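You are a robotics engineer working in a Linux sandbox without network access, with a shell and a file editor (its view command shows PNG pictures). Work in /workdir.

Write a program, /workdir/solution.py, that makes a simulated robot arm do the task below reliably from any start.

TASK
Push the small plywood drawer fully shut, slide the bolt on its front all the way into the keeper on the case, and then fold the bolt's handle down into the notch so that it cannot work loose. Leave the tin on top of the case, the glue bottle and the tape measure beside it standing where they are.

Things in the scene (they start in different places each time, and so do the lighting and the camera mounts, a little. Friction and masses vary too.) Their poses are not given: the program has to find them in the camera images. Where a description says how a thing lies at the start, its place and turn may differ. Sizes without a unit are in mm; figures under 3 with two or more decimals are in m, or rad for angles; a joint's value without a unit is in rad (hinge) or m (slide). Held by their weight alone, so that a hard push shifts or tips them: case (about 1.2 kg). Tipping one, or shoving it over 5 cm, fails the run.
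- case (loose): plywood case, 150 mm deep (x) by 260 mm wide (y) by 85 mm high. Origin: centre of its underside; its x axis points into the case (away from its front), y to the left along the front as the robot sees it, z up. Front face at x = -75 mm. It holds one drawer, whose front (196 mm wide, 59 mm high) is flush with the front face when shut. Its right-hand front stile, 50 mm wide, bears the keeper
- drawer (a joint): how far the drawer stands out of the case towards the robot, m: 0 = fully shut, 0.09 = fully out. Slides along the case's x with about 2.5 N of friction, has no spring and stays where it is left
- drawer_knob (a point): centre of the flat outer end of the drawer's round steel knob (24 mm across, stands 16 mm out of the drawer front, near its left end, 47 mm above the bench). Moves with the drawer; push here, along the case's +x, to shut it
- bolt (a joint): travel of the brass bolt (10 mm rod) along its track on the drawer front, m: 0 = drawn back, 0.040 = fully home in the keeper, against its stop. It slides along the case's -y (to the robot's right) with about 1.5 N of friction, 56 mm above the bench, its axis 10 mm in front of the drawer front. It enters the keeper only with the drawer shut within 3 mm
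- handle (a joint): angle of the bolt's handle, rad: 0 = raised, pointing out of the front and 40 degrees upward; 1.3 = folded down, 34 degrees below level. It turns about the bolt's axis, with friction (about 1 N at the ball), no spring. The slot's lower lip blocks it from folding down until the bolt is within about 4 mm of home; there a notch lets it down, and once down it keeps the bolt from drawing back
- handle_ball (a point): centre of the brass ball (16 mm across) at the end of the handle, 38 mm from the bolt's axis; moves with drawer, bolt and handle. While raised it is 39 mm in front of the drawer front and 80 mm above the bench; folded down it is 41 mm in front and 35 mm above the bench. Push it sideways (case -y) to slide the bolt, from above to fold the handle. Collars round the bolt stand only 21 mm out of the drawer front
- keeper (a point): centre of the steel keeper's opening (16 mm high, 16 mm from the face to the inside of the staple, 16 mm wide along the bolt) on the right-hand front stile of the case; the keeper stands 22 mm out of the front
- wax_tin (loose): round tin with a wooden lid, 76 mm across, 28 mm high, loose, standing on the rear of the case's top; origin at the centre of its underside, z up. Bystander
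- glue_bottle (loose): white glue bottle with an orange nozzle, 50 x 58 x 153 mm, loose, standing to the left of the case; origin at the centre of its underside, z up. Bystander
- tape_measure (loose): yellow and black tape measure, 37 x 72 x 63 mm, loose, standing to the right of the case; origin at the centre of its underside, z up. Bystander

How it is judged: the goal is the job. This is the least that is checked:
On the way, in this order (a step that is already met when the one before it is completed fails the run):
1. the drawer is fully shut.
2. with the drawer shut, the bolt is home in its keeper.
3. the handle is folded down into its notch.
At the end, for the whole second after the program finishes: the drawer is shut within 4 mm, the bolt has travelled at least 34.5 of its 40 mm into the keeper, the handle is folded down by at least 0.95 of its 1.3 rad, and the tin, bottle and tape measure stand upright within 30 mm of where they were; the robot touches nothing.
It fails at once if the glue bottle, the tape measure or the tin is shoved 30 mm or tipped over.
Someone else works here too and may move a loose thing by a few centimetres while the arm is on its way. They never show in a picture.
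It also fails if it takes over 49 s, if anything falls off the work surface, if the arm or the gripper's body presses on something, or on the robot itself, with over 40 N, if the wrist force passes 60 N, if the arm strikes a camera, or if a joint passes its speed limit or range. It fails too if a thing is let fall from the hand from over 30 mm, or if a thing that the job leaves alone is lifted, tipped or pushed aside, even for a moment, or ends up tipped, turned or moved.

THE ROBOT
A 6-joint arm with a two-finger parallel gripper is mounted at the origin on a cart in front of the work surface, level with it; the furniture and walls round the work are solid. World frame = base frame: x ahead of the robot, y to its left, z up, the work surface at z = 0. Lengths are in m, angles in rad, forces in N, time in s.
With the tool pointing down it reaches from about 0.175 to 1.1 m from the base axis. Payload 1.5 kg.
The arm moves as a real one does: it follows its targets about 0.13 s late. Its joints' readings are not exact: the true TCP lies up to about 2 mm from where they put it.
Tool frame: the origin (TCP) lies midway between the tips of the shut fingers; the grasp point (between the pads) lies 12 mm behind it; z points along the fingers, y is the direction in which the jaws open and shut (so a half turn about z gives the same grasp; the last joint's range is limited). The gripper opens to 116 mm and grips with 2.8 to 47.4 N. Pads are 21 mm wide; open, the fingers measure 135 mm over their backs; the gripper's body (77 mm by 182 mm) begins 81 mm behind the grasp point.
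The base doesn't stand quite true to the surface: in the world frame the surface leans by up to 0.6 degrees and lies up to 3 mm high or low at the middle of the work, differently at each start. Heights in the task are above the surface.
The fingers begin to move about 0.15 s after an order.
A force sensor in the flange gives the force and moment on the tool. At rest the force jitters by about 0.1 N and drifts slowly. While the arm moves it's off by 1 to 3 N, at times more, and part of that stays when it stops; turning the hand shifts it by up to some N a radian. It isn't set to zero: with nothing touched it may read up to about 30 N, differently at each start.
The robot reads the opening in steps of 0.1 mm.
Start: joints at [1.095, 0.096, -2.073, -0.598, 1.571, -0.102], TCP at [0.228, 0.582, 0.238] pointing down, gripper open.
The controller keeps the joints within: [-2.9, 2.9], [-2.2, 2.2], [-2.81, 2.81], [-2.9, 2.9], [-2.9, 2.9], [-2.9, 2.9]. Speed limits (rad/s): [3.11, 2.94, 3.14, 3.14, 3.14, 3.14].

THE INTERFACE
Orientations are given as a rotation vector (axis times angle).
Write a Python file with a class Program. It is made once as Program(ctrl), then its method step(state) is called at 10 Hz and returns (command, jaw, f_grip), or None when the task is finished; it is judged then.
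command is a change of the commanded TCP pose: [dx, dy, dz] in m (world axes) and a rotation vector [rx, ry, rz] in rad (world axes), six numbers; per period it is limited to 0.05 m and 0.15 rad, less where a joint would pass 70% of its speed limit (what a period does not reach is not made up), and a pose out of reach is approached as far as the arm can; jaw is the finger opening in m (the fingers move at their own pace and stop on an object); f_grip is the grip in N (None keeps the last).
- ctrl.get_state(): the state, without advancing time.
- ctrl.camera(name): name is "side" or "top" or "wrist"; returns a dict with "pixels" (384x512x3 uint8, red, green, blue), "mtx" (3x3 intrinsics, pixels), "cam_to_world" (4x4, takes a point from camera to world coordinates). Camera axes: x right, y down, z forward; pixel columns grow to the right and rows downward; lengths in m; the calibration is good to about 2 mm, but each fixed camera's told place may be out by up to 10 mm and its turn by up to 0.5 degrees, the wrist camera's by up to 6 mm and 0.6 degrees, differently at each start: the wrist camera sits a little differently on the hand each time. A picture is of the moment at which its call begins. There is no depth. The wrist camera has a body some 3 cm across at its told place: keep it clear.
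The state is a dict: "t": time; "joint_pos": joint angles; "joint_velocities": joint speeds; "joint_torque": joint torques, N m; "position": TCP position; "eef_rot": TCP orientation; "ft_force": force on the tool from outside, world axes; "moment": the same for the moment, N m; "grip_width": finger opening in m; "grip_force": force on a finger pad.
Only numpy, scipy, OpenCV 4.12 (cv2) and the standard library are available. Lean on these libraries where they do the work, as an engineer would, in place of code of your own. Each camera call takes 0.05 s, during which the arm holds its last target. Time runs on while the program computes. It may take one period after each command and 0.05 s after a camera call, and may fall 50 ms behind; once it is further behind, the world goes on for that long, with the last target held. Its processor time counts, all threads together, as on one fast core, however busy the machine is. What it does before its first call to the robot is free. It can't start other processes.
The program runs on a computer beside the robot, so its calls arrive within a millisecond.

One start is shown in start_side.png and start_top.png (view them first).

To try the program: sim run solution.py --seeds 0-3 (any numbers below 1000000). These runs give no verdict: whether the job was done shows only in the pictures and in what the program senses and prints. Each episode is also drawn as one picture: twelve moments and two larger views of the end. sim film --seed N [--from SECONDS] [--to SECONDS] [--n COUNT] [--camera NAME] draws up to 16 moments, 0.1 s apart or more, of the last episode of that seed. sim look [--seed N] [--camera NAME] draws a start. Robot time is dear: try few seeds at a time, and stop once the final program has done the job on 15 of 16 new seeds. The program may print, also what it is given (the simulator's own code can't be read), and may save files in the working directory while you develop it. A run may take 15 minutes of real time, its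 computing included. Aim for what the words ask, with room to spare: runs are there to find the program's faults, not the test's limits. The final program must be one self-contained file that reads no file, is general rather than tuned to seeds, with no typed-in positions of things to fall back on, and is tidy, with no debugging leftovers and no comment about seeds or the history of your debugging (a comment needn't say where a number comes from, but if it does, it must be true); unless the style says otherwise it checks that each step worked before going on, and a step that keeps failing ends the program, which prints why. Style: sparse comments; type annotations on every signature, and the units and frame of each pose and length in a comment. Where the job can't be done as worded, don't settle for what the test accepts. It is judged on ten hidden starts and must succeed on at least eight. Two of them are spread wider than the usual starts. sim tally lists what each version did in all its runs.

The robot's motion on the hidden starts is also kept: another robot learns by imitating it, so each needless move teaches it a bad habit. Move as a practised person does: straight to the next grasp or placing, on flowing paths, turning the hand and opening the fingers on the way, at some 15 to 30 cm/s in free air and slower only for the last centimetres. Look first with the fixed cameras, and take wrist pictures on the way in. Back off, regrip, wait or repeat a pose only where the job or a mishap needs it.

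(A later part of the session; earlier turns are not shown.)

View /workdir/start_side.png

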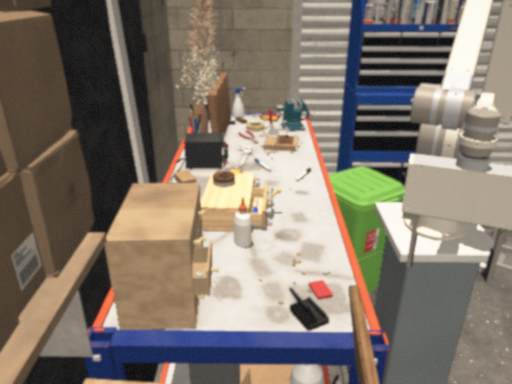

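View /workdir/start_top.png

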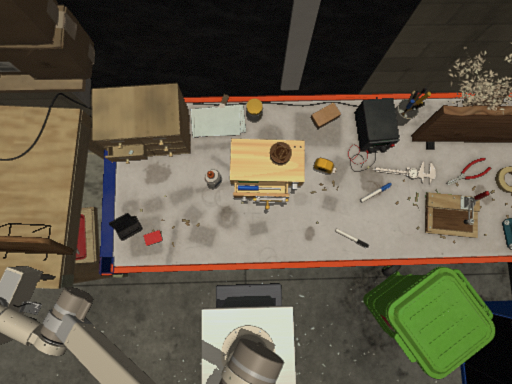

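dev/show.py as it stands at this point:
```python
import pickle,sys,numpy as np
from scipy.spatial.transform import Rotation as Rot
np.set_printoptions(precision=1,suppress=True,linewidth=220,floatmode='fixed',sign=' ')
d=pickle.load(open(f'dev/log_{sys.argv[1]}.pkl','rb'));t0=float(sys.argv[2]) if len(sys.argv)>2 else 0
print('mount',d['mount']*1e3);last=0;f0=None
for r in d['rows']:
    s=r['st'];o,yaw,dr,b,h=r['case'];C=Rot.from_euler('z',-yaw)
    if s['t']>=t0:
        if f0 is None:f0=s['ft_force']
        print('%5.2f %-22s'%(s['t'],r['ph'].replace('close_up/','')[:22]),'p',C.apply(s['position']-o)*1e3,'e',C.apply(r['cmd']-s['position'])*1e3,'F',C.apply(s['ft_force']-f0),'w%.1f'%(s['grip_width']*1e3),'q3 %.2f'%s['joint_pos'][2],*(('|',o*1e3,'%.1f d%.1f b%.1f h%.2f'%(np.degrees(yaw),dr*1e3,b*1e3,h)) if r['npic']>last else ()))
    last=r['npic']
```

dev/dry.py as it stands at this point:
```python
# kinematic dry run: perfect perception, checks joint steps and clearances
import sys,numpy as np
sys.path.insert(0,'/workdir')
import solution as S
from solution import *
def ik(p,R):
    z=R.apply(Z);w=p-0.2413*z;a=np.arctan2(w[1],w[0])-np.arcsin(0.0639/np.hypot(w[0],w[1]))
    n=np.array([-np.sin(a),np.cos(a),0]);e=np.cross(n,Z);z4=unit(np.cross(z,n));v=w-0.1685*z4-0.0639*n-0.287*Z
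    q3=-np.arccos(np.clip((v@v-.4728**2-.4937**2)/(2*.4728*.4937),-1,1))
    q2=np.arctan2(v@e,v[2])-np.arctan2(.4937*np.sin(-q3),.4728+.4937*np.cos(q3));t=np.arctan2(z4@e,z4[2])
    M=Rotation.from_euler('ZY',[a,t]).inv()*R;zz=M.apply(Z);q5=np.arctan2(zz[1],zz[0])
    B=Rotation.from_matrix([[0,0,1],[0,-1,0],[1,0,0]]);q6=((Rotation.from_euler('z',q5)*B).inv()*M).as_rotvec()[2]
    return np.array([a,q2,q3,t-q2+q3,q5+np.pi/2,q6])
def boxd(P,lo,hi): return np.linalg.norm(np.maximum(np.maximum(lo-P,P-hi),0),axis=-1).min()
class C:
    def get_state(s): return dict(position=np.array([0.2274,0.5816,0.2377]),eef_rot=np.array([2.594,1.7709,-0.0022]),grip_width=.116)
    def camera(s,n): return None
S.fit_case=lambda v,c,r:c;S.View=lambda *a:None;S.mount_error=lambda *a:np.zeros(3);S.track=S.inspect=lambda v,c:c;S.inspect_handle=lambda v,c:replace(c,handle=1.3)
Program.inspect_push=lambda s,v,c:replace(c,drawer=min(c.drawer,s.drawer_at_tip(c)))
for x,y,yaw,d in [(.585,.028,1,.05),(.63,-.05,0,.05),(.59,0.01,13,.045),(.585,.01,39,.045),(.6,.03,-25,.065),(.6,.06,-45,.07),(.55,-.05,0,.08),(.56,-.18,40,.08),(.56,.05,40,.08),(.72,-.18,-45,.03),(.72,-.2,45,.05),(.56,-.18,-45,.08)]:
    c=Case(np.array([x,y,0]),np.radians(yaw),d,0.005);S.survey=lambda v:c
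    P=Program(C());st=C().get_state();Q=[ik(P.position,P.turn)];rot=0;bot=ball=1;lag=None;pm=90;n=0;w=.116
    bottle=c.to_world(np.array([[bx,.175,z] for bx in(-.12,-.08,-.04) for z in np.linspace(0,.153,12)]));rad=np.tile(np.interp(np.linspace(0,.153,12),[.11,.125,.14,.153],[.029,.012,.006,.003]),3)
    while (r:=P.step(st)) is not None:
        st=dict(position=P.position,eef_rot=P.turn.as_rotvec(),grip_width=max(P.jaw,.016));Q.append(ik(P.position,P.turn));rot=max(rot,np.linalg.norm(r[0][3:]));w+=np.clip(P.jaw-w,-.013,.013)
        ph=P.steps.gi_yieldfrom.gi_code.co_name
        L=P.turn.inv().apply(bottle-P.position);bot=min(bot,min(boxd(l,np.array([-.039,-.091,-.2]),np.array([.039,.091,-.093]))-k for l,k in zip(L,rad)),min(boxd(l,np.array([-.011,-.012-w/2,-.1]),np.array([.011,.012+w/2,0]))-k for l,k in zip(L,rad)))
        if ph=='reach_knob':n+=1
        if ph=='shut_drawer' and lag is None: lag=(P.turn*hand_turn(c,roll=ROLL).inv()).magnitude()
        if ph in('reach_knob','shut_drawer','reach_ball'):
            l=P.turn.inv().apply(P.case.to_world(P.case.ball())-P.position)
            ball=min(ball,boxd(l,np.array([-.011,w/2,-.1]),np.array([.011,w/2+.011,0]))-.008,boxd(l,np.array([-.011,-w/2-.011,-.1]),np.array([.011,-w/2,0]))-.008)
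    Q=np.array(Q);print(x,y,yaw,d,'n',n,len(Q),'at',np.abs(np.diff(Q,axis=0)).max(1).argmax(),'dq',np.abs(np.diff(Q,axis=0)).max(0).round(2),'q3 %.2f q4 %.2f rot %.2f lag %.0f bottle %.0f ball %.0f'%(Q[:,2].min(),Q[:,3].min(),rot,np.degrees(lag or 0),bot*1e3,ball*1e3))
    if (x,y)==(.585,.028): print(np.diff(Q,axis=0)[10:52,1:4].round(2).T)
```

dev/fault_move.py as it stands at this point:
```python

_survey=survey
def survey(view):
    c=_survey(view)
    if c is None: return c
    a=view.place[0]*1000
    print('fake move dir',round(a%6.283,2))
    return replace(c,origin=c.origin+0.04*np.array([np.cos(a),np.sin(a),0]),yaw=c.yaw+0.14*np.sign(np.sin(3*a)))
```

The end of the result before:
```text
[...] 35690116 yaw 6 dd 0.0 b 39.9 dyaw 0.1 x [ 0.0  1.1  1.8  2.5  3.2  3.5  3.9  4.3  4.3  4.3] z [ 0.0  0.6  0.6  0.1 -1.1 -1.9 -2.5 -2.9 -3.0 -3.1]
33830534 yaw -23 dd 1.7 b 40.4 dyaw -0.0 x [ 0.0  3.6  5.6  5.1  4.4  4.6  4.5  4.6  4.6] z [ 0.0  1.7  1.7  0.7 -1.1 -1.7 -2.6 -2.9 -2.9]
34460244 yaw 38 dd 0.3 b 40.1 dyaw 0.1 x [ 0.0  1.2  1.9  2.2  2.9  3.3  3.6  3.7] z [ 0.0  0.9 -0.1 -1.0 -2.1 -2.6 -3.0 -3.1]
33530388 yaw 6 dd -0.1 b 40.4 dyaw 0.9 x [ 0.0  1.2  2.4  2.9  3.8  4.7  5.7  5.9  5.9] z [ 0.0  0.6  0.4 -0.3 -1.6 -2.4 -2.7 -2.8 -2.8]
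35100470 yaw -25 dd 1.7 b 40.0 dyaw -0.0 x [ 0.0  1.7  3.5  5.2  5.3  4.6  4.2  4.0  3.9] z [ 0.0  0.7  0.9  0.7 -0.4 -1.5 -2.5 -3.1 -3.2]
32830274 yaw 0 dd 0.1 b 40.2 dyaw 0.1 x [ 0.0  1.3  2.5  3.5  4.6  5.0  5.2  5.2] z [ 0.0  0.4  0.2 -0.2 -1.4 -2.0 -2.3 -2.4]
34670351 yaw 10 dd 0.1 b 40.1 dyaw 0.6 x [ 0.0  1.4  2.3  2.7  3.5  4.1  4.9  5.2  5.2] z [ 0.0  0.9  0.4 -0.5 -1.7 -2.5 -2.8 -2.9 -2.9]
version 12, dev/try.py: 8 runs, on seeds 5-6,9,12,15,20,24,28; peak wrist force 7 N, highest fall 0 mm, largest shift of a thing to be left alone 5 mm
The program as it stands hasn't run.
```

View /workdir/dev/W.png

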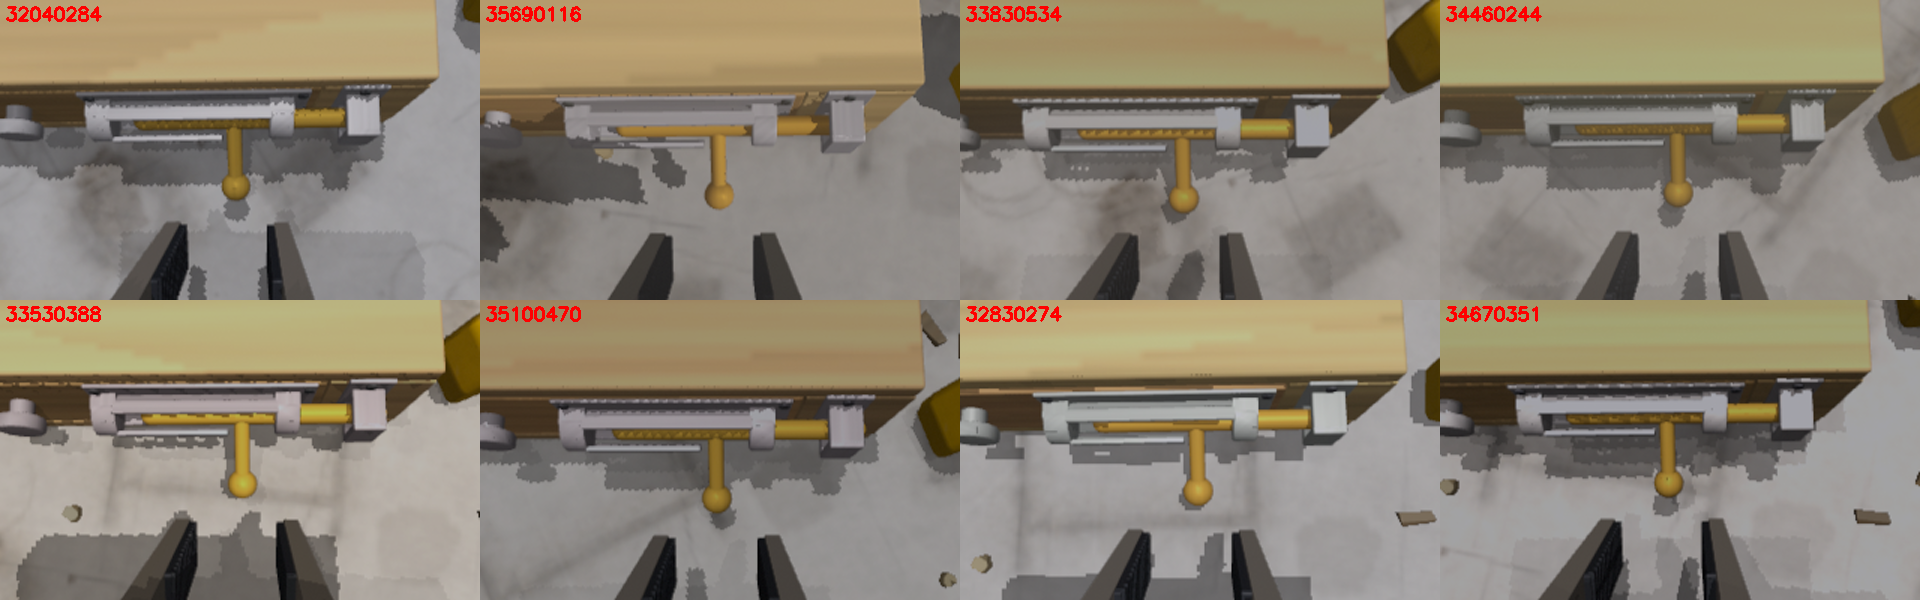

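```bash
cd /workdir; sed -i "s/ph=P.steps.gi_yieldfrom.gi_code.co_name/g=P.steps.gi_yieldfrom;ph=(g.gi_yieldfrom if g.gi_code.co_name=='close_up' else g).gi_code.co_name/" dev/dry.py; python3 dev/dry.py | grep dq | cut -c1-160
sed -i 's/top==0.05/top==0.065/' dev/fault_steps.py; sed -i 's/^_survey=survey/_survey=survey;_n=[]/; s/    if c is None: return c/    _n.append(1)\n    if c is None or len(_n)>2: print("true survey",c is not None);return c/' dev/fault_move.py
cat solution.py dev/fault_move.py dev/logger.py > dev/try.py; sim run dev/try.py --seeds 24 | grep -v -e printed;cat solution.py dev/fault_steps.py dev/logger.py > dev/try.py; sim run dev/try.py --seeds 28 | grep -v -e printed;  python3 dev/sum.py 2; sim tally | tail -3; python3 dev/show.py 32040284 10.5 | cut -c1-175
```

```bash
cd /workdir; sed -n '1,60p;300,700p' solution.py; awk 'length>120' solution.py
```

```text
0.585 0.028 1 0.05 n 25 88 at 22 dq [0.09 0.1  0.05 0.11 0.06 0.08] q3 -2.76 q4 -1.95 rot 0.13 lag 9 bottle 20 ball 6
0.63 -0.05 0 0.05 n 28 90 at 18 dq [0.1  0.09 0.05 0.08 0.07 0.08] q3 -2.76 q4 -1.83 rot 0.12 lag 1 bottle 20 ball 6
0.59 0.01 13 0.045 n 27 89 at 17 dq [0.1  0.08 0.05 0.09 0.06 0.1 ] q3 -2.75 q4 -1.85 rot 0.10 lag 11 bottle 20 ball 6
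0.585 0.01 39 0.045 n 30 91 at 20 dq [0.11 0.09 0.05 0.05 0.05 0.11] q3 -2.76 q4 -1.54 rot 0.06 lag 8 bottle 20 ball 6
0.6 0.03 -25 0.065 n 24 88 at 16 dq [0.05 0.08 0.04 0.17 0.05 0.08] q3 -2.68 q4 -2.02 rot 0.13 lag 0 bottle 20 ball 6
0.6 0.06 -45 0.07 n 24 88 at 18 dq [0.05 0.08 0.04 0.17 0.03 0.1 ] q3 -2.55 q4 -1.77 rot 0.13 lag 0 bottle 20 ball 6
0.55 -0.05 0 0.08 n 27 93 at 87 dq [0.1  0.12 0.05 0.16 0.06 0.1 ] q3 -2.76 q4 -1.98 rot 0.12 lag 25 bottle 20 ball 6
0.56 -0.18 40 0.08 n 36 102 at 25 dq [0.16 0.14 0.06 0.08 0.12 0.16] q3 -2.76 q4 -1.27 rot 0.13 lag 0 bottle 20 ball 6
0.56 0.05 40 0.08 n 29 95 at 18 dq [0.11 0.09 0.06 0.06 0.04 0.11] q3 -2.76 q4 -1.61 rot 0.06 lag 18 bottle 20 ball 6
0.72 -0.18 -45 0.03 n 33 93 at 18 dq [0.05 0.06 0.02 0.09 0.05 0.09] q3 -2.36 q4 -1.73 rot 0.13 lag 0 bottle 20 ball 6
0.72 -0.2 45 0.05 n 38 101 at 18 dq [0.1  0.07 0.06 0.06 0.04 0.07] q3 -2.71 q4 -1.09 rot 0.06 lag 0 bottle 20 ball 6
0.56 -0.18 -45 0.08 n 29 95 at 19 dq [0.07 0.09 0.04 0.15 0.05 0.08] q3 -2.71 q4 -2.07 rot 0.13 lag 0 bottle 20 ball 6
seed 24: ran (11.95 s)
  peaks (forces smoothed over 0.04 s; joint_speed as a share of its limit): {'wrist_N': 5.72, 'joint_speed': 0.29}
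    fake move dir 1.17
    fake move dir 1.17
    true survey True
    log 34670351
seed 24 drawn, picture: /workdir/pics/film_66_24.png
1 run
seed 28: ran (17.45 s)
  peaks (forces smoothed over 0.04 s; joint_speed as a share of its limit): {'wrist_N': 4.57, 'joint_speed': 0.47}
    log 32040284
seed 28 drawn, picture: /workdir/pics/film_67_28.png
1 run
34670351 T10.6 top [654.2 -14.4] 3 d35 wrist-top [-10.0 -51.3] 7.3 | push yaw 0.1 d-0.6 | ball z0.9 d-1.1 b4.8 | d-0.3 b39.6 h1.30 | latch shift [ 3.3 -1.7] 1.3 end ball [-115.5  -36.4] q3 -2.71 tpush 4.1 10
32040284 T16.1 top [556.7 -12.5] -30 d40 wrist-top [  0.3 -12.2] -1.3 | push yaw -0.1 d8.1 | ball z4.1 d0.4 b6.0 | d1.8 b39.2 h1.30 | latch shift [ 4.1 -3.5] 0.7 end ball [-117.5  -36.7] q3 -2.76 tpush 2.9 24
version 13, dev/try.py: 1 runs, on seeds 24; peak wrist force 6 N, highest fall 0 mm, largest shift of a thing to be left alone 4 mm
version 14, dev/try.py: 1 runs, on seeds 28; peak wrist force 5 N, highest fall 0 mm, largest shift of a thing to be left alone 6 mm
The program as it stands hasn't run.
mount [-3.8  1.7 -2.1]
10.55 latch/slide_bolt/glide p [-114.5   -1.0   73.9] e [ 1.5  0.5 -1.2] F [ 0.0  0.0  0.0] w34.0 q3 -2.66
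10.65 latch/slide_bolt/glide p [-114.5   -1.0   72.3] e [ 1.8 -3.0  0.0] F [-0.5  0.1  0.2] w34.0 q3 -2.66 | [556.6 -25.7   4.2] -31.0 d0.4 b6.0 h0.00
10.80 latch/slide_bolt/glide p [-111.8   -2.8   73.8] e [-0.4 -6.9 -2.0] F [-0.4  0.4  0.1] w25.9 q3 -2.66
10.90 latch/slide_bolt/glide p [-111.2   -6.9   74.0] e [-0.3 -9.3 -2.8] F [-0.7  3.5  0.7] w20.7 q3 -2.67 | [556.6 -25.7   4.2] -31.1 d0.4 b6.0 h0.00
11.05 latch/slide_bolt/glide p [-111.1  -15.4   72.7] e [ 0.1 -5.3 -1.9] F [-1.3  2.2  3.1] w20.1 q3 -2.68
11.15 latch/slide_bolt/hold  p [-110.9  -19.1   72.0] e [ 0.1 -3.9 -1.5] F [-1.4  2.0  2.9] w20.0 q3 -2.68
11.25 latch/slide_bolt/hold  p [-110.7  -21.8   71.6] e [-0.0 -1.1 -1.0] F [-1.4  2.6  2.4] w17.2 q3 -2.68
11.35 latch/slide_bolt/hold  p [-110.8  -22.9   71.0] e [ 0.0 -0.2 -0.8] F [-2.3  2.0  3.2] w15.5 q3 -2.68 | [556.8 -25.7   4.6] -31.1 d0.6 b25.3 h0.00
11.50 latch/slide_bolt/hold  p [-110.8  -22.9   71.0] e [ 0.0 -0.3 -0.8] F [-2.2  1.9  2.6] w15.5 q3 -2.68
11.60 latch/slide_bolt/glide p [-110.8  -22.9   71.0] e [ 0.0 -0.2 -0.8] F [-0.7  0.3  0.6] w17.8 q3 -2.68
11.70 latch/slide_bolt/glide p [-110.8  -23.0   71.0] e [ 0.0 -2.3 -1.3] F [-0.7  0.4  0.7] w19.8 q3 -2.68 | [556.8 -25.7   4.6] -31.1 d0.6 b25.3 h0.00
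11.85 latch/slide_bolt/glide p [-110.9  -24.8   70.4] e [ 0.0 -4.7 -1.7] F [-0.6  1.0  0.4] w20.0 q3 -2.69
11.95 latch/slide_bolt/glide p [-110.7  -27.4   70.1] e [-0.2 -7.1 -2.6] F [-2.0  2.9  2.2] w20.0 q3 -2.69
12.05 latch/slide_bolt/glide p [-110.7  -32.4   69.0] e [-0.2 -5.1 -2.1] F [-0.8  2.2  2.4] w20.0 q3 -2.70
12.15 latch/slide_bolt/hold  p [-111.1  -36.4   67.5] e [ 0.3 -1.6 -0.8] F [-1.2  2.4  2.1] w17.2 q3 -2.70
12.25 latch/slide_bolt/hold  p [-111.2  -37.9   67.1] e [ 0.4 -0.1 -0.4] F [-3.3  1.1  3.7] w15.5 q3 -2.70
12.35 latch/fold_handle/fold p [-111.3  -37.8   67.1] e [ 0.4 -0.1 -0.4] F [-2.7  1.6  3.2] w15.5 q3 -2.70 | [556.8 -25.9   4.6] -31.1 d1.3 b40.1 h0.00
12.50 latch/fold_handle/fold p [-111.3  -37.8   67.2] e [-0.5 -0.1 -1.5] F [-2.9  1.5  2.1] w15.5 q3 -2.70
12.60 latch/fold_handle/fold p [-111.0  -37.7   67.1] e [-2.3 -0.2 -3.6] F [-3.3  0.1  3.7] w15.5 q3 -2.70
12.70 latch/fold_handle/fold p [-111.7  -38.0   65.5] e [-3.7  0.0 -5.5] F [-3.0  2.3  3.8] w15.5 q3 -2.70
12.80 latch/fold_handle/fold p [-113.6  -38.6   62.1] e [-3.4  0.8 -5.6] F [-1.5  2.3  2.9] w15.5 q3 -2.71
12.90 latch/fold_handle/fold p [-115.6  -38.6   58.0] e [-2.7  1.0 -5.4] F [-0.5  1.4  1.4] w15.5 q3 -2.71
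13.00 latch/fold_handle/fold p [-117.2  -38.4   54.0] e [-1.9  0.8 -5.3] F [ 1.5 -1.6  1.8] w15.5 q3 -2.71
13.10 latch/fold_handle/fold p [-118.7  -38.1   50.0] e [-0.7  0.3 -5.0] F [ 2.8 -0.7  1.3] w15.5 q3 -2.71
13.20 latch/fold_handle/fold p [-120.1  -38.2   46.2] e [ 0.6  0.3 -2.4] F [ 1.9  1.1  1.7] w15.5 q3 -2.71
13.30 latch/regrip/hold      p [-121.0  -38.4   43.8] e [ 1.5  0.5 -0.0] F [ 2.5  2.2  2.0] w15.5 q3 -2.71 | [556.8 -25.9   4.6] -31.1 d1.3 b40.1 h0.85
13.45 latch/regrip/hold      p [-121.2  -38.4   43.5] e [ 1.7  0.5  0.2] F [ 1.9  2.0  1.5] w15.5 q3 -2.71
13.55 latch/regrip/glide/gli p [-121.2  -38.4   43.5] e [ 1.7  0.5  0.3] F [ 0.3  0.2  1.2] w18.3 q3 -2.71
13.65 latch/regrip/glide/gli p [-121.3  -38.4   43.5] e [-0.7  0.7 -0.7] F [ 0.0  0.2  0.8] w29.5 q3 -2.71
13.75 latch/slide_bolt/glide p [-121.1  -37.2   44.4] e [-1.3 -0.5 -1.7] F [-0.7  0.3  1.0] w33.5 q3 -2.71
13.85 latch/slide_bolt/glide p [-121.5  -36.6   44.1] e [ 1.2 -1.2 -3.3] F [-0.3 -0.0  1.0] w33.9 q3 -2.71
13.95 latch/slide_bolt/hold  p [-122.3  -37.0   42.0] e [ 3.8 -1.0 -2.9] F [-0.1  0.0  1.0] w31.1 q3 -2.71
14.05 latch/slide_bolt/hold  p [-122.5  -37.1   39.5] e [ 4.0 -0.9 -0.3] F [-0.3 -0.0  0.9] w19.8 q3 -2.70
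14.15 latch/fold_handle/fold p [-120.7  -37.1   38.6] e [ 3.2 -1.1  0.5] F [-2.9 -0.2  1.4] w15.5 q3 -2.70 | [555.9 -25.4   4.6] -31.2 d0.2 b39.2 h0.85
14.30 latch/fold_handle/fold p [-119.6  -37.2   38.9] e [ 2.3 -1.5 -1.0] F [-3.1  1.3 -0.5] w15.5 q3 -2.70
14.40 latch/fold_handle/fold p [-118.2  -37.5   38.9] e [ 1.6 -1.2 -3.7] F [-4.1  0.5  2.1] w15.5 q3 -2.70
14.50 latch/fold_handle/fold p [-116.9  -37.7   37.1] e [ 1.7 -0.9 -5.6] F [-3.7 -0.5  1.7] w15.5 q3 -2.70
14.60 latch/fold_handle/fold p [-115.6  -38.0   33.4] e [ 2.3 -0.7 -5.4] F [-4.4 -0.3  1.3] w15.5 q3 -2.69
14.70 latch/fold_handle/fold p [-113.8  -38.3   29.3] e [ 2.9 -0.7 -4.4] F [-3.9  0.2  1.4] w15.5 q3 -2.69
14.80 latch/fold_handle/fold p [-111.7  -38.6   25.8] e [ 2.9 -0.6 -3.1] F [-3.5  0.2  0.3] w15.5 q3 -2.68
14.90 withdraw/hold          p [-114.9  -37.3   23.5] e [ 0.8 -0.3 -0.7] F [-3.4  0.4  0.2] w15.5 q3 -2.68 | [560.0 -28.2   4.6] -30.6 d1.8 b39.2 h1.30
15.10 withdraw/hold          p [-114.2  -37.4   23.0] e [ 0.0 -0.2 -0.3] F [-3.1 -0.3  0.3] w15.5 q3 -2.67
15.20 withdraw/glide/glide   p [-113.8  -37.2   23.4] e [-0.3 -0.3 -0.7] F [-1.1  0.2  0.6] w18.3 q3 -2.67
15.30 withdraw/glide/glide   p [-113.6  -37.1   23.6] e [-5.7 -0.4  2.1] F [-0.7  0.3  0.3] w29.5 q3 -2.67
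15.40 withdraw/glide/glide   p [-113.5  -36.5   26.6] e [-15.3  -1.0   6.4] F [ 0.4  0.5  0.2] w33.5 q3 -2.68
15.50 withdraw/glide/glide   p [-121.4  -36.8   32.9] e [-17.0  -0.7  11.2] F [-0.2  0.9  0.1] w33.9 q3 -2.69
15.60 withdraw/glide/glide   p [-131.9  -37.1   42.7] e [-12.7  -0.4  12.2] F [-0.6  0.2  1.6] w34.0 q3 -2.72
15.70 withdraw/glide/glide   p [-139.2  -36.8   54.3] e [-9.5 -0.7 10.2] F [-0.5 -0.1  0.4] w34.0 q3 -2.74
15.80 withdraw/glide/glide   p [-144.0  -36.9   64.1] e [-7.4 -0.7  8.0] F [-1.3  1.0  0.4] w34.0 q3 -2.75
15.90 withdraw/glide/glide   p [-148.1  -36.3   71.4] e [-4.8 -1.3  6.4] F [ 0.0  0.9 -0.4] w34.0 q3 -2.75
16.00 withdraw/glide/glide   p [-149.1  -34.5   80.4] e [-4.8 -3.0  1.0] F [-0.4  0.1 -0.7] w34.0 q3 -2.76
16.10                        p [-149.9  -34.1   85.5] e [-4.2 -3.4 -2.8] F [-0.2  0.7  0.7] w34.0 q3 -2.76
```

```text
"""Shut the drawer by its knob, then slide the bolt home by its ball and fold the handle down.

The case slides under little more force than its drawer needs, so the end stops are found by
sight, not by touch. Lengths are in m, angles in rad, forces in N. Frames: world (robot base),
tool (TCP) and case (centre of its underside; x into the case, y to the left, z up).
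"""
from __future__ import annotations

import itertools
from dataclasses import dataclass, replace
from typing import Any, Callable, Generator

import cv2
import numpy as np
from scipy.interpolate import BPoly, CubicSpline
from scipy.linalg import null_space
from scipy.optimize import brentq, least_squares
from scipy.spatial.transform import Rotation

cv2.setNumThreads(1)

Array = np.ndarray
Curve = Callable[[Array], Array]  # shares 0..1 to points in m, world
Command = tuple[Array, float, float]
Steps = Generator[Command, None, None]
X, Y, Z = np.eye(3)

# The case and its fittings: m, case frame, with the drawer shut and the bolt drawn back.
HALF_DEPTH, HALF_WIDTH, TOP = 0.0745, 0.129, 0.085  # the top's outline as it shows in pictures
KNOB = np.array([-0.091, 0.077, 0.047])
HINGE = np.array([-0.085, 0.0025, 0.056])  # where the handle meets the bolt's axis
HANDLE_LENGTH, BALL_RADIUS = 0.038, 0.008
DRAWER_TRAVEL, BOLT_TRAVEL = 0.090, 0.040
RAISED, FOLD = np.radians(40), 1.3  # rad: the raised handle's elevation, and its travel

# What counts as done: m of drawer, m of bolt, rad of handle.
SHUT, HOME, DOWN = 0.0018, 0.038, 1.1
AJAR = 0.003  # m of drawer at which the bolt misses its keeper
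MOST_SHIFT = 0.016  # m that a sticking bolt may drag the case

# The hand: m, tool frame.
PAD_HALF_WIDTH, PAD_END = 0.0105, -0.0022  # the pads stop short of the tips
FINGERTIP = PAD_HALF_WIDTH * X  # the leading edge, which pushes the knob
PINCH = -0.010 * Z  # where the ball is held
OPEN, LOOSE = 0.034, 0.020  # m of jaw: to come down round the ball, and to steer it unheld
GRIP = 2.8  # N: so light that the ball slips before the case does
WIPE = np.array([0.004, 0, -0.0035])  # m, case axes: the pad's travel over the ball in the slide
PITCH = np.radians(20)  # the hand leans back, so that its camera sees the drawer's front
ROLL = np.radians(15)  # at the knob it also leans right, which keeps its body off the bottle

# The arm: m.
SHOULDER_HEIGHT, SHOULDER_OFFSET, WRIST_LINK, TOOL_LENGTH = 0.287, 0.0639, 0.1685, 0.2413
LEAST_SPAN = 0.185  # shoulder to wrist, with the elbow just short of its limit

PERIOD = 0.1  # s
SPEED_UP, SLOW_DOWN = 0.6, 0.22  # m/s^2
MOST_TURN = 0.13  # rad per period
TRIES = 3


    """Measure the handle's angle from the ball's height in a close wrist view."""
    arc = np.array([replace(case, handle=angle).ball() for angle in np.linspace(0, FOLD, 14)])
    offsets = np.mgrid[-0.004:0.005:0.002, -0.006:0.007:0.002, 0:1].reshape(3, -1).T  # m, case frame
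    ball = find_ball(view, case.to_world((arc[:, None] + offsets).reshape(-1, 3)))
    if ball is None:
        return None
    rise = (case.from_world(ball)[2] - HINGE[2]) / HANDLE_LENGTH
    return replace(case, handle=np.clip(RAISED - np.arcsin(np.clip(rise, -1, 1)), 0, FOLD))


def bezier(*points: Array) -> Curve:
    """The curve with these control points (m, world)."""
    return BPoly(np.array(points)[:, None], [0, 1])


def ease(share: float, start: float, end: float) -> float:
    """Rises smoothly from 0 to 1 as `share` goes from `start` to `end`."""
    u = np.clip((share - start) / (end - start), 0, 1)
    return u * u * (3 - 2 * u)


def blend(start: Rotation, end: Rotation, share: float) -> Rotation:
    return Rotation.from_rotvec(share * (end * start.inv()).as_rotvec()) * start


def hand_turn(case: Case, pitch: float = PITCH, roll: float = 0.0) -> Rotation:
    """Tool to world: jaws along the bolt, the hand leaning `pitch` rad back and `roll` rad to the right."""
    return case.turn * Rotation.from_euler("XYX", [roll, -pitch, np.pi])


def level_hand(case: Case, share: float) -> Rotation:
    """Tool to world all along a path on which the hand has the ball."""
    return hand_turn(case)


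def arm_span(position: Array, turn: Rotation) -> float:
    """Distance in m from shoulder to wrist with the TCP at `position` (m, world)."""
    pointing = turn.apply(Z)
    flange = position - TOOL_LENGTH * pointing
    bearing = np.arctan2(flange[1], flange[0]) - np.arcsin(SHOULDER_OFFSET / np.hypot(*flange[:2]))
    elbow_axis = np.array([-np.sin(bearing), np.cos(bearing), 0.0])
    link = np.cross(pointing, elbow_axis)
    wrist = flange - WRIST_LINK * link / np.linalg.norm(link)
    return np.linalg.norm(wrist - SHOULDER_OFFSET * elbow_axis - SHOULDER_HEIGHT * Z)


def excess_lean(point: Array, turn: Rotation, spot: Array) -> float:
    """How much more upright (rad) the elbow needs the hand, with `spot` (m, tool frame) at `point` (m, world)."""
    def room(angle: float) -> float:
        raised = turn * Rotation.from_rotvec(-angle * Y)
        return arm_span(point - raised.apply(spot), raised) - LEAST_SPAN

    most = np.radians(45)
    if room(0.0) >= 0:
        return 0.0
    if room(most) < 0:
        raise Failure("the case stands too near the robot's base")
    return brentq(room, 0.0, most, xtol=1e-4)


class Program:
    def __init__(self, ctrl: Any) -> None:
        self.ctrl = ctrl
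        self.state = ctrl.get_state()
        self.position = self.state["position"].copy()  # commanded TCP: m, world
        self.turn = Rotation.from_rotvec(self.state["eef_rot"])  # commanded, tool to world
        self.speed = 0.0  # commanded: m/s along the path
        self.jaw = self.state["grip_width"]  # commanded: m
        self.mount: Array | None = None  # the wrist camera's error: m, tool frame
        self.case: Case | None = None
        self.misses = 0  # wrist pictures in a row, on the way in, that did not show the case
        self.steps = self.job()

    def step(self, state: dict[str, Any]) -> Command | None:
        self.state = state
        return next(self.steps, None)

    def job(self) -> Steps:
        try:
            self.find_case()
            yield from self.close_up()
            yield from self.latch()
        except Failure as failure:
            print(f"Stopped: {failure}.")
        if self.case is not None:
            yield from self.withdraw()

    # Sensing

    def find_case(self) -> None:
        for _ in range(TRIES):
            self.case = survey(View(self.ctrl.camera("top")))
            if self.case is not None:
                return
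        raise Failure("the top camera does not show the case and its ball")

    def look(self, measure: Callable[[View, Case], Case | None]) -> bool:
        """Update the case from a wrist picture; says whether that worked."""
        shift = Rotation.from_rotvec(self.state["eef_rot"]).apply(self.mount)
        case = measure(View(self.ctrl.camera("wrist"), shift), self.case)
        self.case = case or self.case
        return case is not None

    def confirm(self, measure: Callable[[View, Case], Case | None], what: str) -> Steps:
        for _ in range(TRIES):
            if self.look(measure):
                return
            yield from self.hold(1)
        raise Failure(f"the wrist camera does not show the {what}")

    def commanded(self, spot: Array) -> Array:
        """Where `spot` (m, tool frame) has been sent: m, world."""
        return self.position + self.turn.apply(spot)

    def measured(self, spot: Array) -> Array:
        """Where `spot` (m, tool frame) is: m, world."""
        return self.state["position"] + Rotation.from_rotvec(self.state["eef_rot"]).apply(spot)

    def drawer_at_tip(self, case: Case) -> float:
        """The drawer's opening in m at which its knob touches the fingertip."""
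        return KNOB[0] - case.from_world(self.measured(FINGERTIP))[0]

    def inspect_push(self, view: View, case: Case) -> Case | None:
        """Measure the drawer while pushing it: by the fingertip if the hand hides the ball."""
        case = fit_case(view, case, (12, 4))
        if case is None:
            return None
        case = replace(case, drawer=self.drawer_at_tip(case))
        ball = locate_ball(view, case, 0.03, 0.015)
        return case if ball is None else case.with_ball_at(ball)

    # Moving

    def hold(self, periods: int) -> Steps:
        self.speed = 0.0
        for _ in range(periods):
            yield np.zeros(6), self.jaw, GRIP

    def glide(self, spot: Array, path: Callable[[Case], Curve], turn: Callable[[Case, float], Rotation],
              top: float, end: float = 0.0, watch: Callable[[int, float], None] | None = None) -> Steps:
        """Lead `spot` (m, tool frame) along a path that follows the case, at up to `top` m/s and leaving
        it at `end` m/s. `watch` is given the count of periods and the length left in m."""
        shares = np.linspace(0, 1, 80)
        share, aim = 0.0, self.case
        for count in itertools.count():
            gap = np.linalg.norm(self.case.to_world(self.case.ball()) - aim.to_world(self.case.ball()))
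            catch_up = min(1.0, 0.008 / (gap + 1e-9))  # a case that has jumped is followed smoothly
            aim = replace(self.case, origin=aim.origin + catch_up * (self.case.origin - aim.origin),
                          yaw=aim.yaw + catch_up * (self.case.yaw - aim.yaw))
            curve = path(aim)
            lengths = np.append(0, np.linalg.norm(np.diff(curve(shares), axis=0), axis=1).cumsum())
            done = np.interp(share, shares, lengths)
            left = lengths[-1] - done
            clear = left - 2 * gap * (1 - catch_up) - (0.06 if self.misses > 1 else 0.0)
            slack = SLOW_DOWN * PERIOD / 2
            brake = np.sqrt(end ** 2 + slack ** 2 + 2 * SLOW_DOWN * clear) - slack if clear > 0 else 0.0
            self.speed = min(top, self.speed + min(SPEED_UP * PERIOD, top / 3), brake)
            done += self.speed * PERIOD
            last = done > lengths[-1] - max(0.0005, end * PERIOD)
            share = 1.0 if last and not end else np.interp(done, lengths, shares)
            wanted = turn(aim, done / lengths[-1])
            wanted = blend(self.turn, wanted, MOST_TURN / max(MOST_TURN, (wanted * self.turn.inv()).magnitude()))
            new_turn = wanted * Rotation.from_rotvec(-excess_lean(curve(share), wanted, spot) * Y)
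            position = curve(share) - new_turn.apply(spot)
            change = np.append(position - self.position, (new_turn * self.turn.inv()).as_rotvec())
            self.position, self.turn = position, new_turn
            yield change, self.jaw, GRIP
            if last:
                return
            if watch:
                watch(count, lengths[-1] - done)

    # The job

    def reach_knob(self) -> Steps:
        start, start_turn = self.commanded(FINGERTIP), self.turn
        # Over the bottle and in from the front: m, case axes, from the knob.
        run_in = np.array([[-0.04, 0.12, 0.19], [-0.05, 0, 0.09], [-0.055, 0, 0.004], [-0.015, 0, 0.002]])
        looked_again = False

        def path(case: Case) -> Curve:
            return bezier(start, *case.to_world(KNOB - case.drawer * X + run_in))

        def turn(case: Case, share: float) -> Rotation:
            pitch = PITCH - max(excess_lean(point, hand_turn(case, roll=ROLL / 2), FINGERTIP)
                                for point in path(case)(np.array([0.45, 0.6, 0.75])))
            leaning = hand_turn(case, pitch * ease(share, 0.0, 0.7), ROLL * ease(share, 0.6, 1.0))
            return blend(start_turn, leaning, ease(share, 0.0, 0.7))

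        def watch(count: int, left: float) -> None:
            nonlocal looked_again
            if self.mount is None:
                self.mount = mount_error(View(self.ctrl.camera("wrist")), self.state)
                if self.mount is None and count > 10:
                    raise Failure("the wrist camera does not show the fingers")
                return
            self.jaw = 0.0
            if left < 0.32 and not looked_again or self.misses == 3 and count % 2:
                looked_again = True
                self.case = survey(View(self.ctrl.camera("top"))) or self.case
            elif left < 0.19 and count % 2 == 0:
                self.misses = 0 if self.look(track) else self.misses + 1
                if self.misses > 8:
                    raise Failure("the wrist camera does not show the case")

        yield from self.glide(FINGERTIP, path, turn, top=0.30, end=0.08, watch=watch)
        self.misses = 0

    def shut_drawer(self) -> Steps:
        """The fingertip wipes down the knob as it pushes, which presses the case onto the bench."""
        goal = KNOB + [0.002, 0, -0.006]  # m, case frame

        def path(case: Case) -> Curve:
            end = case.to_world(goal)
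            return bezier(start, start + (end - start) * [0.8, 0.8, 0.4], end)

        def turn(case: Case, share: float) -> Rotation:
            return blend(start_turn, hand_turn(case, roll=ROLL), ease(share, 0.0, 0.9))

        def watch(count: int, left: float) -> None:
            if count % 2 == 0 and left > 0.010:
                touching = self.drawer_at_tip(self.case) < self.case.drawer + 0.003
                self.look(self.inspect_push if touching else track)

        for _ in range(TRIES):
            start, start_turn = self.commanded(FINGERTIP), self.turn
            yield from self.glide(FINGERTIP, path, turn, top=0.08, watch=watch)
            yield from self.hold(2)
            yield from self.confirm(self.inspect_push, "drawer")
            if self.case.drawer < SHUT:
                return
            goal = self.case.from_world(self.commanded(FINGERTIP)) + [self.case.drawer + 0.001, 0, -0.001]
        raise Failure(f"the drawer stays {self.case.drawer * 1000:.1f} mm out")

    def reach_ball(self) -> Steps:
        start, start_turn = self.commanded(PINCH), self.turn
        over = np.array([[-0.015, 0.025, 0.065], [0, 0.003, 0.04], [0, 0.003, 0]]) - WIPE / 2  # m, case axes, from the ball
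        seen = False

        def path(case: Case) -> Curve:
            return bezier(start, start + case.turn.apply([-0.04, 0, 0.015]), *case.to_world(case.ball() + over))

        def turn(case: Case, share: float) -> Rotation:
            return blend(start_turn, hand_turn(case), ease(share, 0.05, 0.8))

        def watch(count: int, left: float) -> None:
            nonlocal seen
            if count == 1:
                self.jaw = OPEN
            if 0.008 < left < 0.09 and count % 2 == 0:
                seen |= self.look(track)

        yield from self.glide(PINCH, path, turn, top=0.18, watch=watch)
        if not seen:
            yield from self.confirm(track, "ball")

    def close_up(self) -> Steps:
        """Shut the drawer, ending with the fingers either side of the ball."""
        for attempt in range(TRIES):
            if attempt:
                yield from self.withdraw()
            yield from self.reach_knob()
            yield from self.shut_drawer()
            yield from self.reach_ball()
            if self.case.drawer < AJAR:
                return
        raise Failure(f"the drawer is {self.case.drawer * 1000:.1f} mm out after the push")

    def slide_bolt(self) -> Steps:
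        """The left pad pushes the ball, wiping in and down to keep the drawer shut and the case seated.
        The jaws close on the ball as it gets home."""
        before, wipe = self.case, WIPE

        def path(case: Case) -> Curve:
            return bezier(start, np.append(case.to_world(goal)[:2], start[2] + wipe[2]))

        def watch(count: int, left: float) -> None:
            if left < 0.004:
                self.jaw = 0.0
            elif left < 0.025 and count % 2 == 0:
                self.look(lambda view, case: fit_case(view, case, (12, 4)))

        for attempt in range(TRIES):
            self.jaw = LOOSE
            if attempt:
                yield from self.hold(2)
            start = self.commanded(PINCH)
            goal = self.case.from_world(start) + wipe  # m, case frame
            goal[1] = HINGE[1] - BOLT_TRAVEL - 0.0005
            yield from self.glide(PINCH, path, level_hand, top=0.065, watch=watch)
            self.jaw = 0.0
            yield from self.hold(2)
            self.case = replace(self.case, bolt=BOLT_TRAVEL)
            yield from self.confirm(inspect, "bolt")
            if self.case.bolt > HOME:
                return
            if np.linalg.norm(self.case.origin - before.origin) > MOST_SHIFT:
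                break
            # A ball that has come outward means a handle on the lip or a drawer ajar; else the case gave way.
            wipe = WIPE * (X if self.case.drawer - before.drawer > 0.002 else Z)
        raise Failure(f"the bolt sticks at {self.case.bolt * 1000:.1f} mm")

    def seat(self) -> Steps:
        """With the handle down: check bolt and drawer, and push them on if the fold drew them back."""
        self.case = replace(self.case, handle=FOLD)
        for attempt in itertools.count():
            yield from self.confirm(inspect, "bolt")
            drawer, bolt = self.case.drawer, self.case.bolt
            if bolt > HOME and drawer < SHUT:
                return
            if attempt == TRIES:
                raise Failure(f"the bolt ends at {bolt * 1000:.1f} mm, the drawer at {drawer * 1000:.1f} mm")
            push = [max(drawer, 0), min(bolt - BOLT_TRAVEL - 0.0005, 0), -0.0005]  # m, case axes
            curve = bezier(self.commanded(PINCH), self.commanded(PINCH) + self.case.turn.apply(push))
            yield from self.glide(PINCH, lambda _: curve, level_hand, top=0.04)
            yield from self.hold(2)

    def fold_handle(self) -> Steps:
        start, shares = self.commanded(PINCH), np.linspace(0, 1, 9)
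        arc = np.array([replace(self.case, handle=angle).ball()
                        for angle in np.linspace(self.case.handle, FOLD + 0.02, len(shares))])  # m, case frame
        arc += np.outer(shares ** 3, [0.002, -0.001, 0])  # ends with drawer and bolt against their stops

        def path(case: Case) -> Curve:
            drift = case.turn.inv().apply(self.measured(PINCH) - start) * Y  # m, case axes: would move the bolt
            return CubicSpline(shares, start + case.turn.apply(arc - arc[0] - 0.5 * drift))

        yield from self.glide(PINCH, path, level_hand, top=0.04)
        yield from self.hold(1)
        yield from self.confirm(inspect_handle, "handle")

    def regrip(self) -> Steps:
        self.jaw = OPEN
        yield from self.hold(2)
        curve = bezier(self.commanded(PINCH), self.case.to_world(self.case.ball() - WIPE / 2))
        yield from self.glide(PINCH, lambda _: curve, level_hand, top=0.08)

    def latch(self) -> Steps:
        for attempt in range(TRIES):
            if attempt:
                yield from self.regrip()
            yield from self.slide_bolt()
            yield from self.fold_handle()
            if self.case.handle > DOWN:
                yield from self.seat()
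                return
        raise Failure(f"the handle stops at {self.case.handle:.2f} rad")

    def withdraw(self) -> Steps:
        self.misses = 0
        if self.state["grip_width"] > BALL_RADIUS:
            self.jaw = OPEN
            yield from self.hold(2)
        start, turn = self.position, self.turn
        curve = bezier(*(start + self.case.turn.apply([[0, 0, 0], [-0.03, 0, 0.015], [-0.04, 0, 0.06]])))
        yield from self.glide(np.zeros(3), lambda _: curve, lambda *_: turn, top=0.2)
        over = np.array([[-0.015, 0.025, 0.065], [0, 0.003, 0.04], [0, 0.003, 0]]) - WIPE / 2  # m, case axes, from the ball
```

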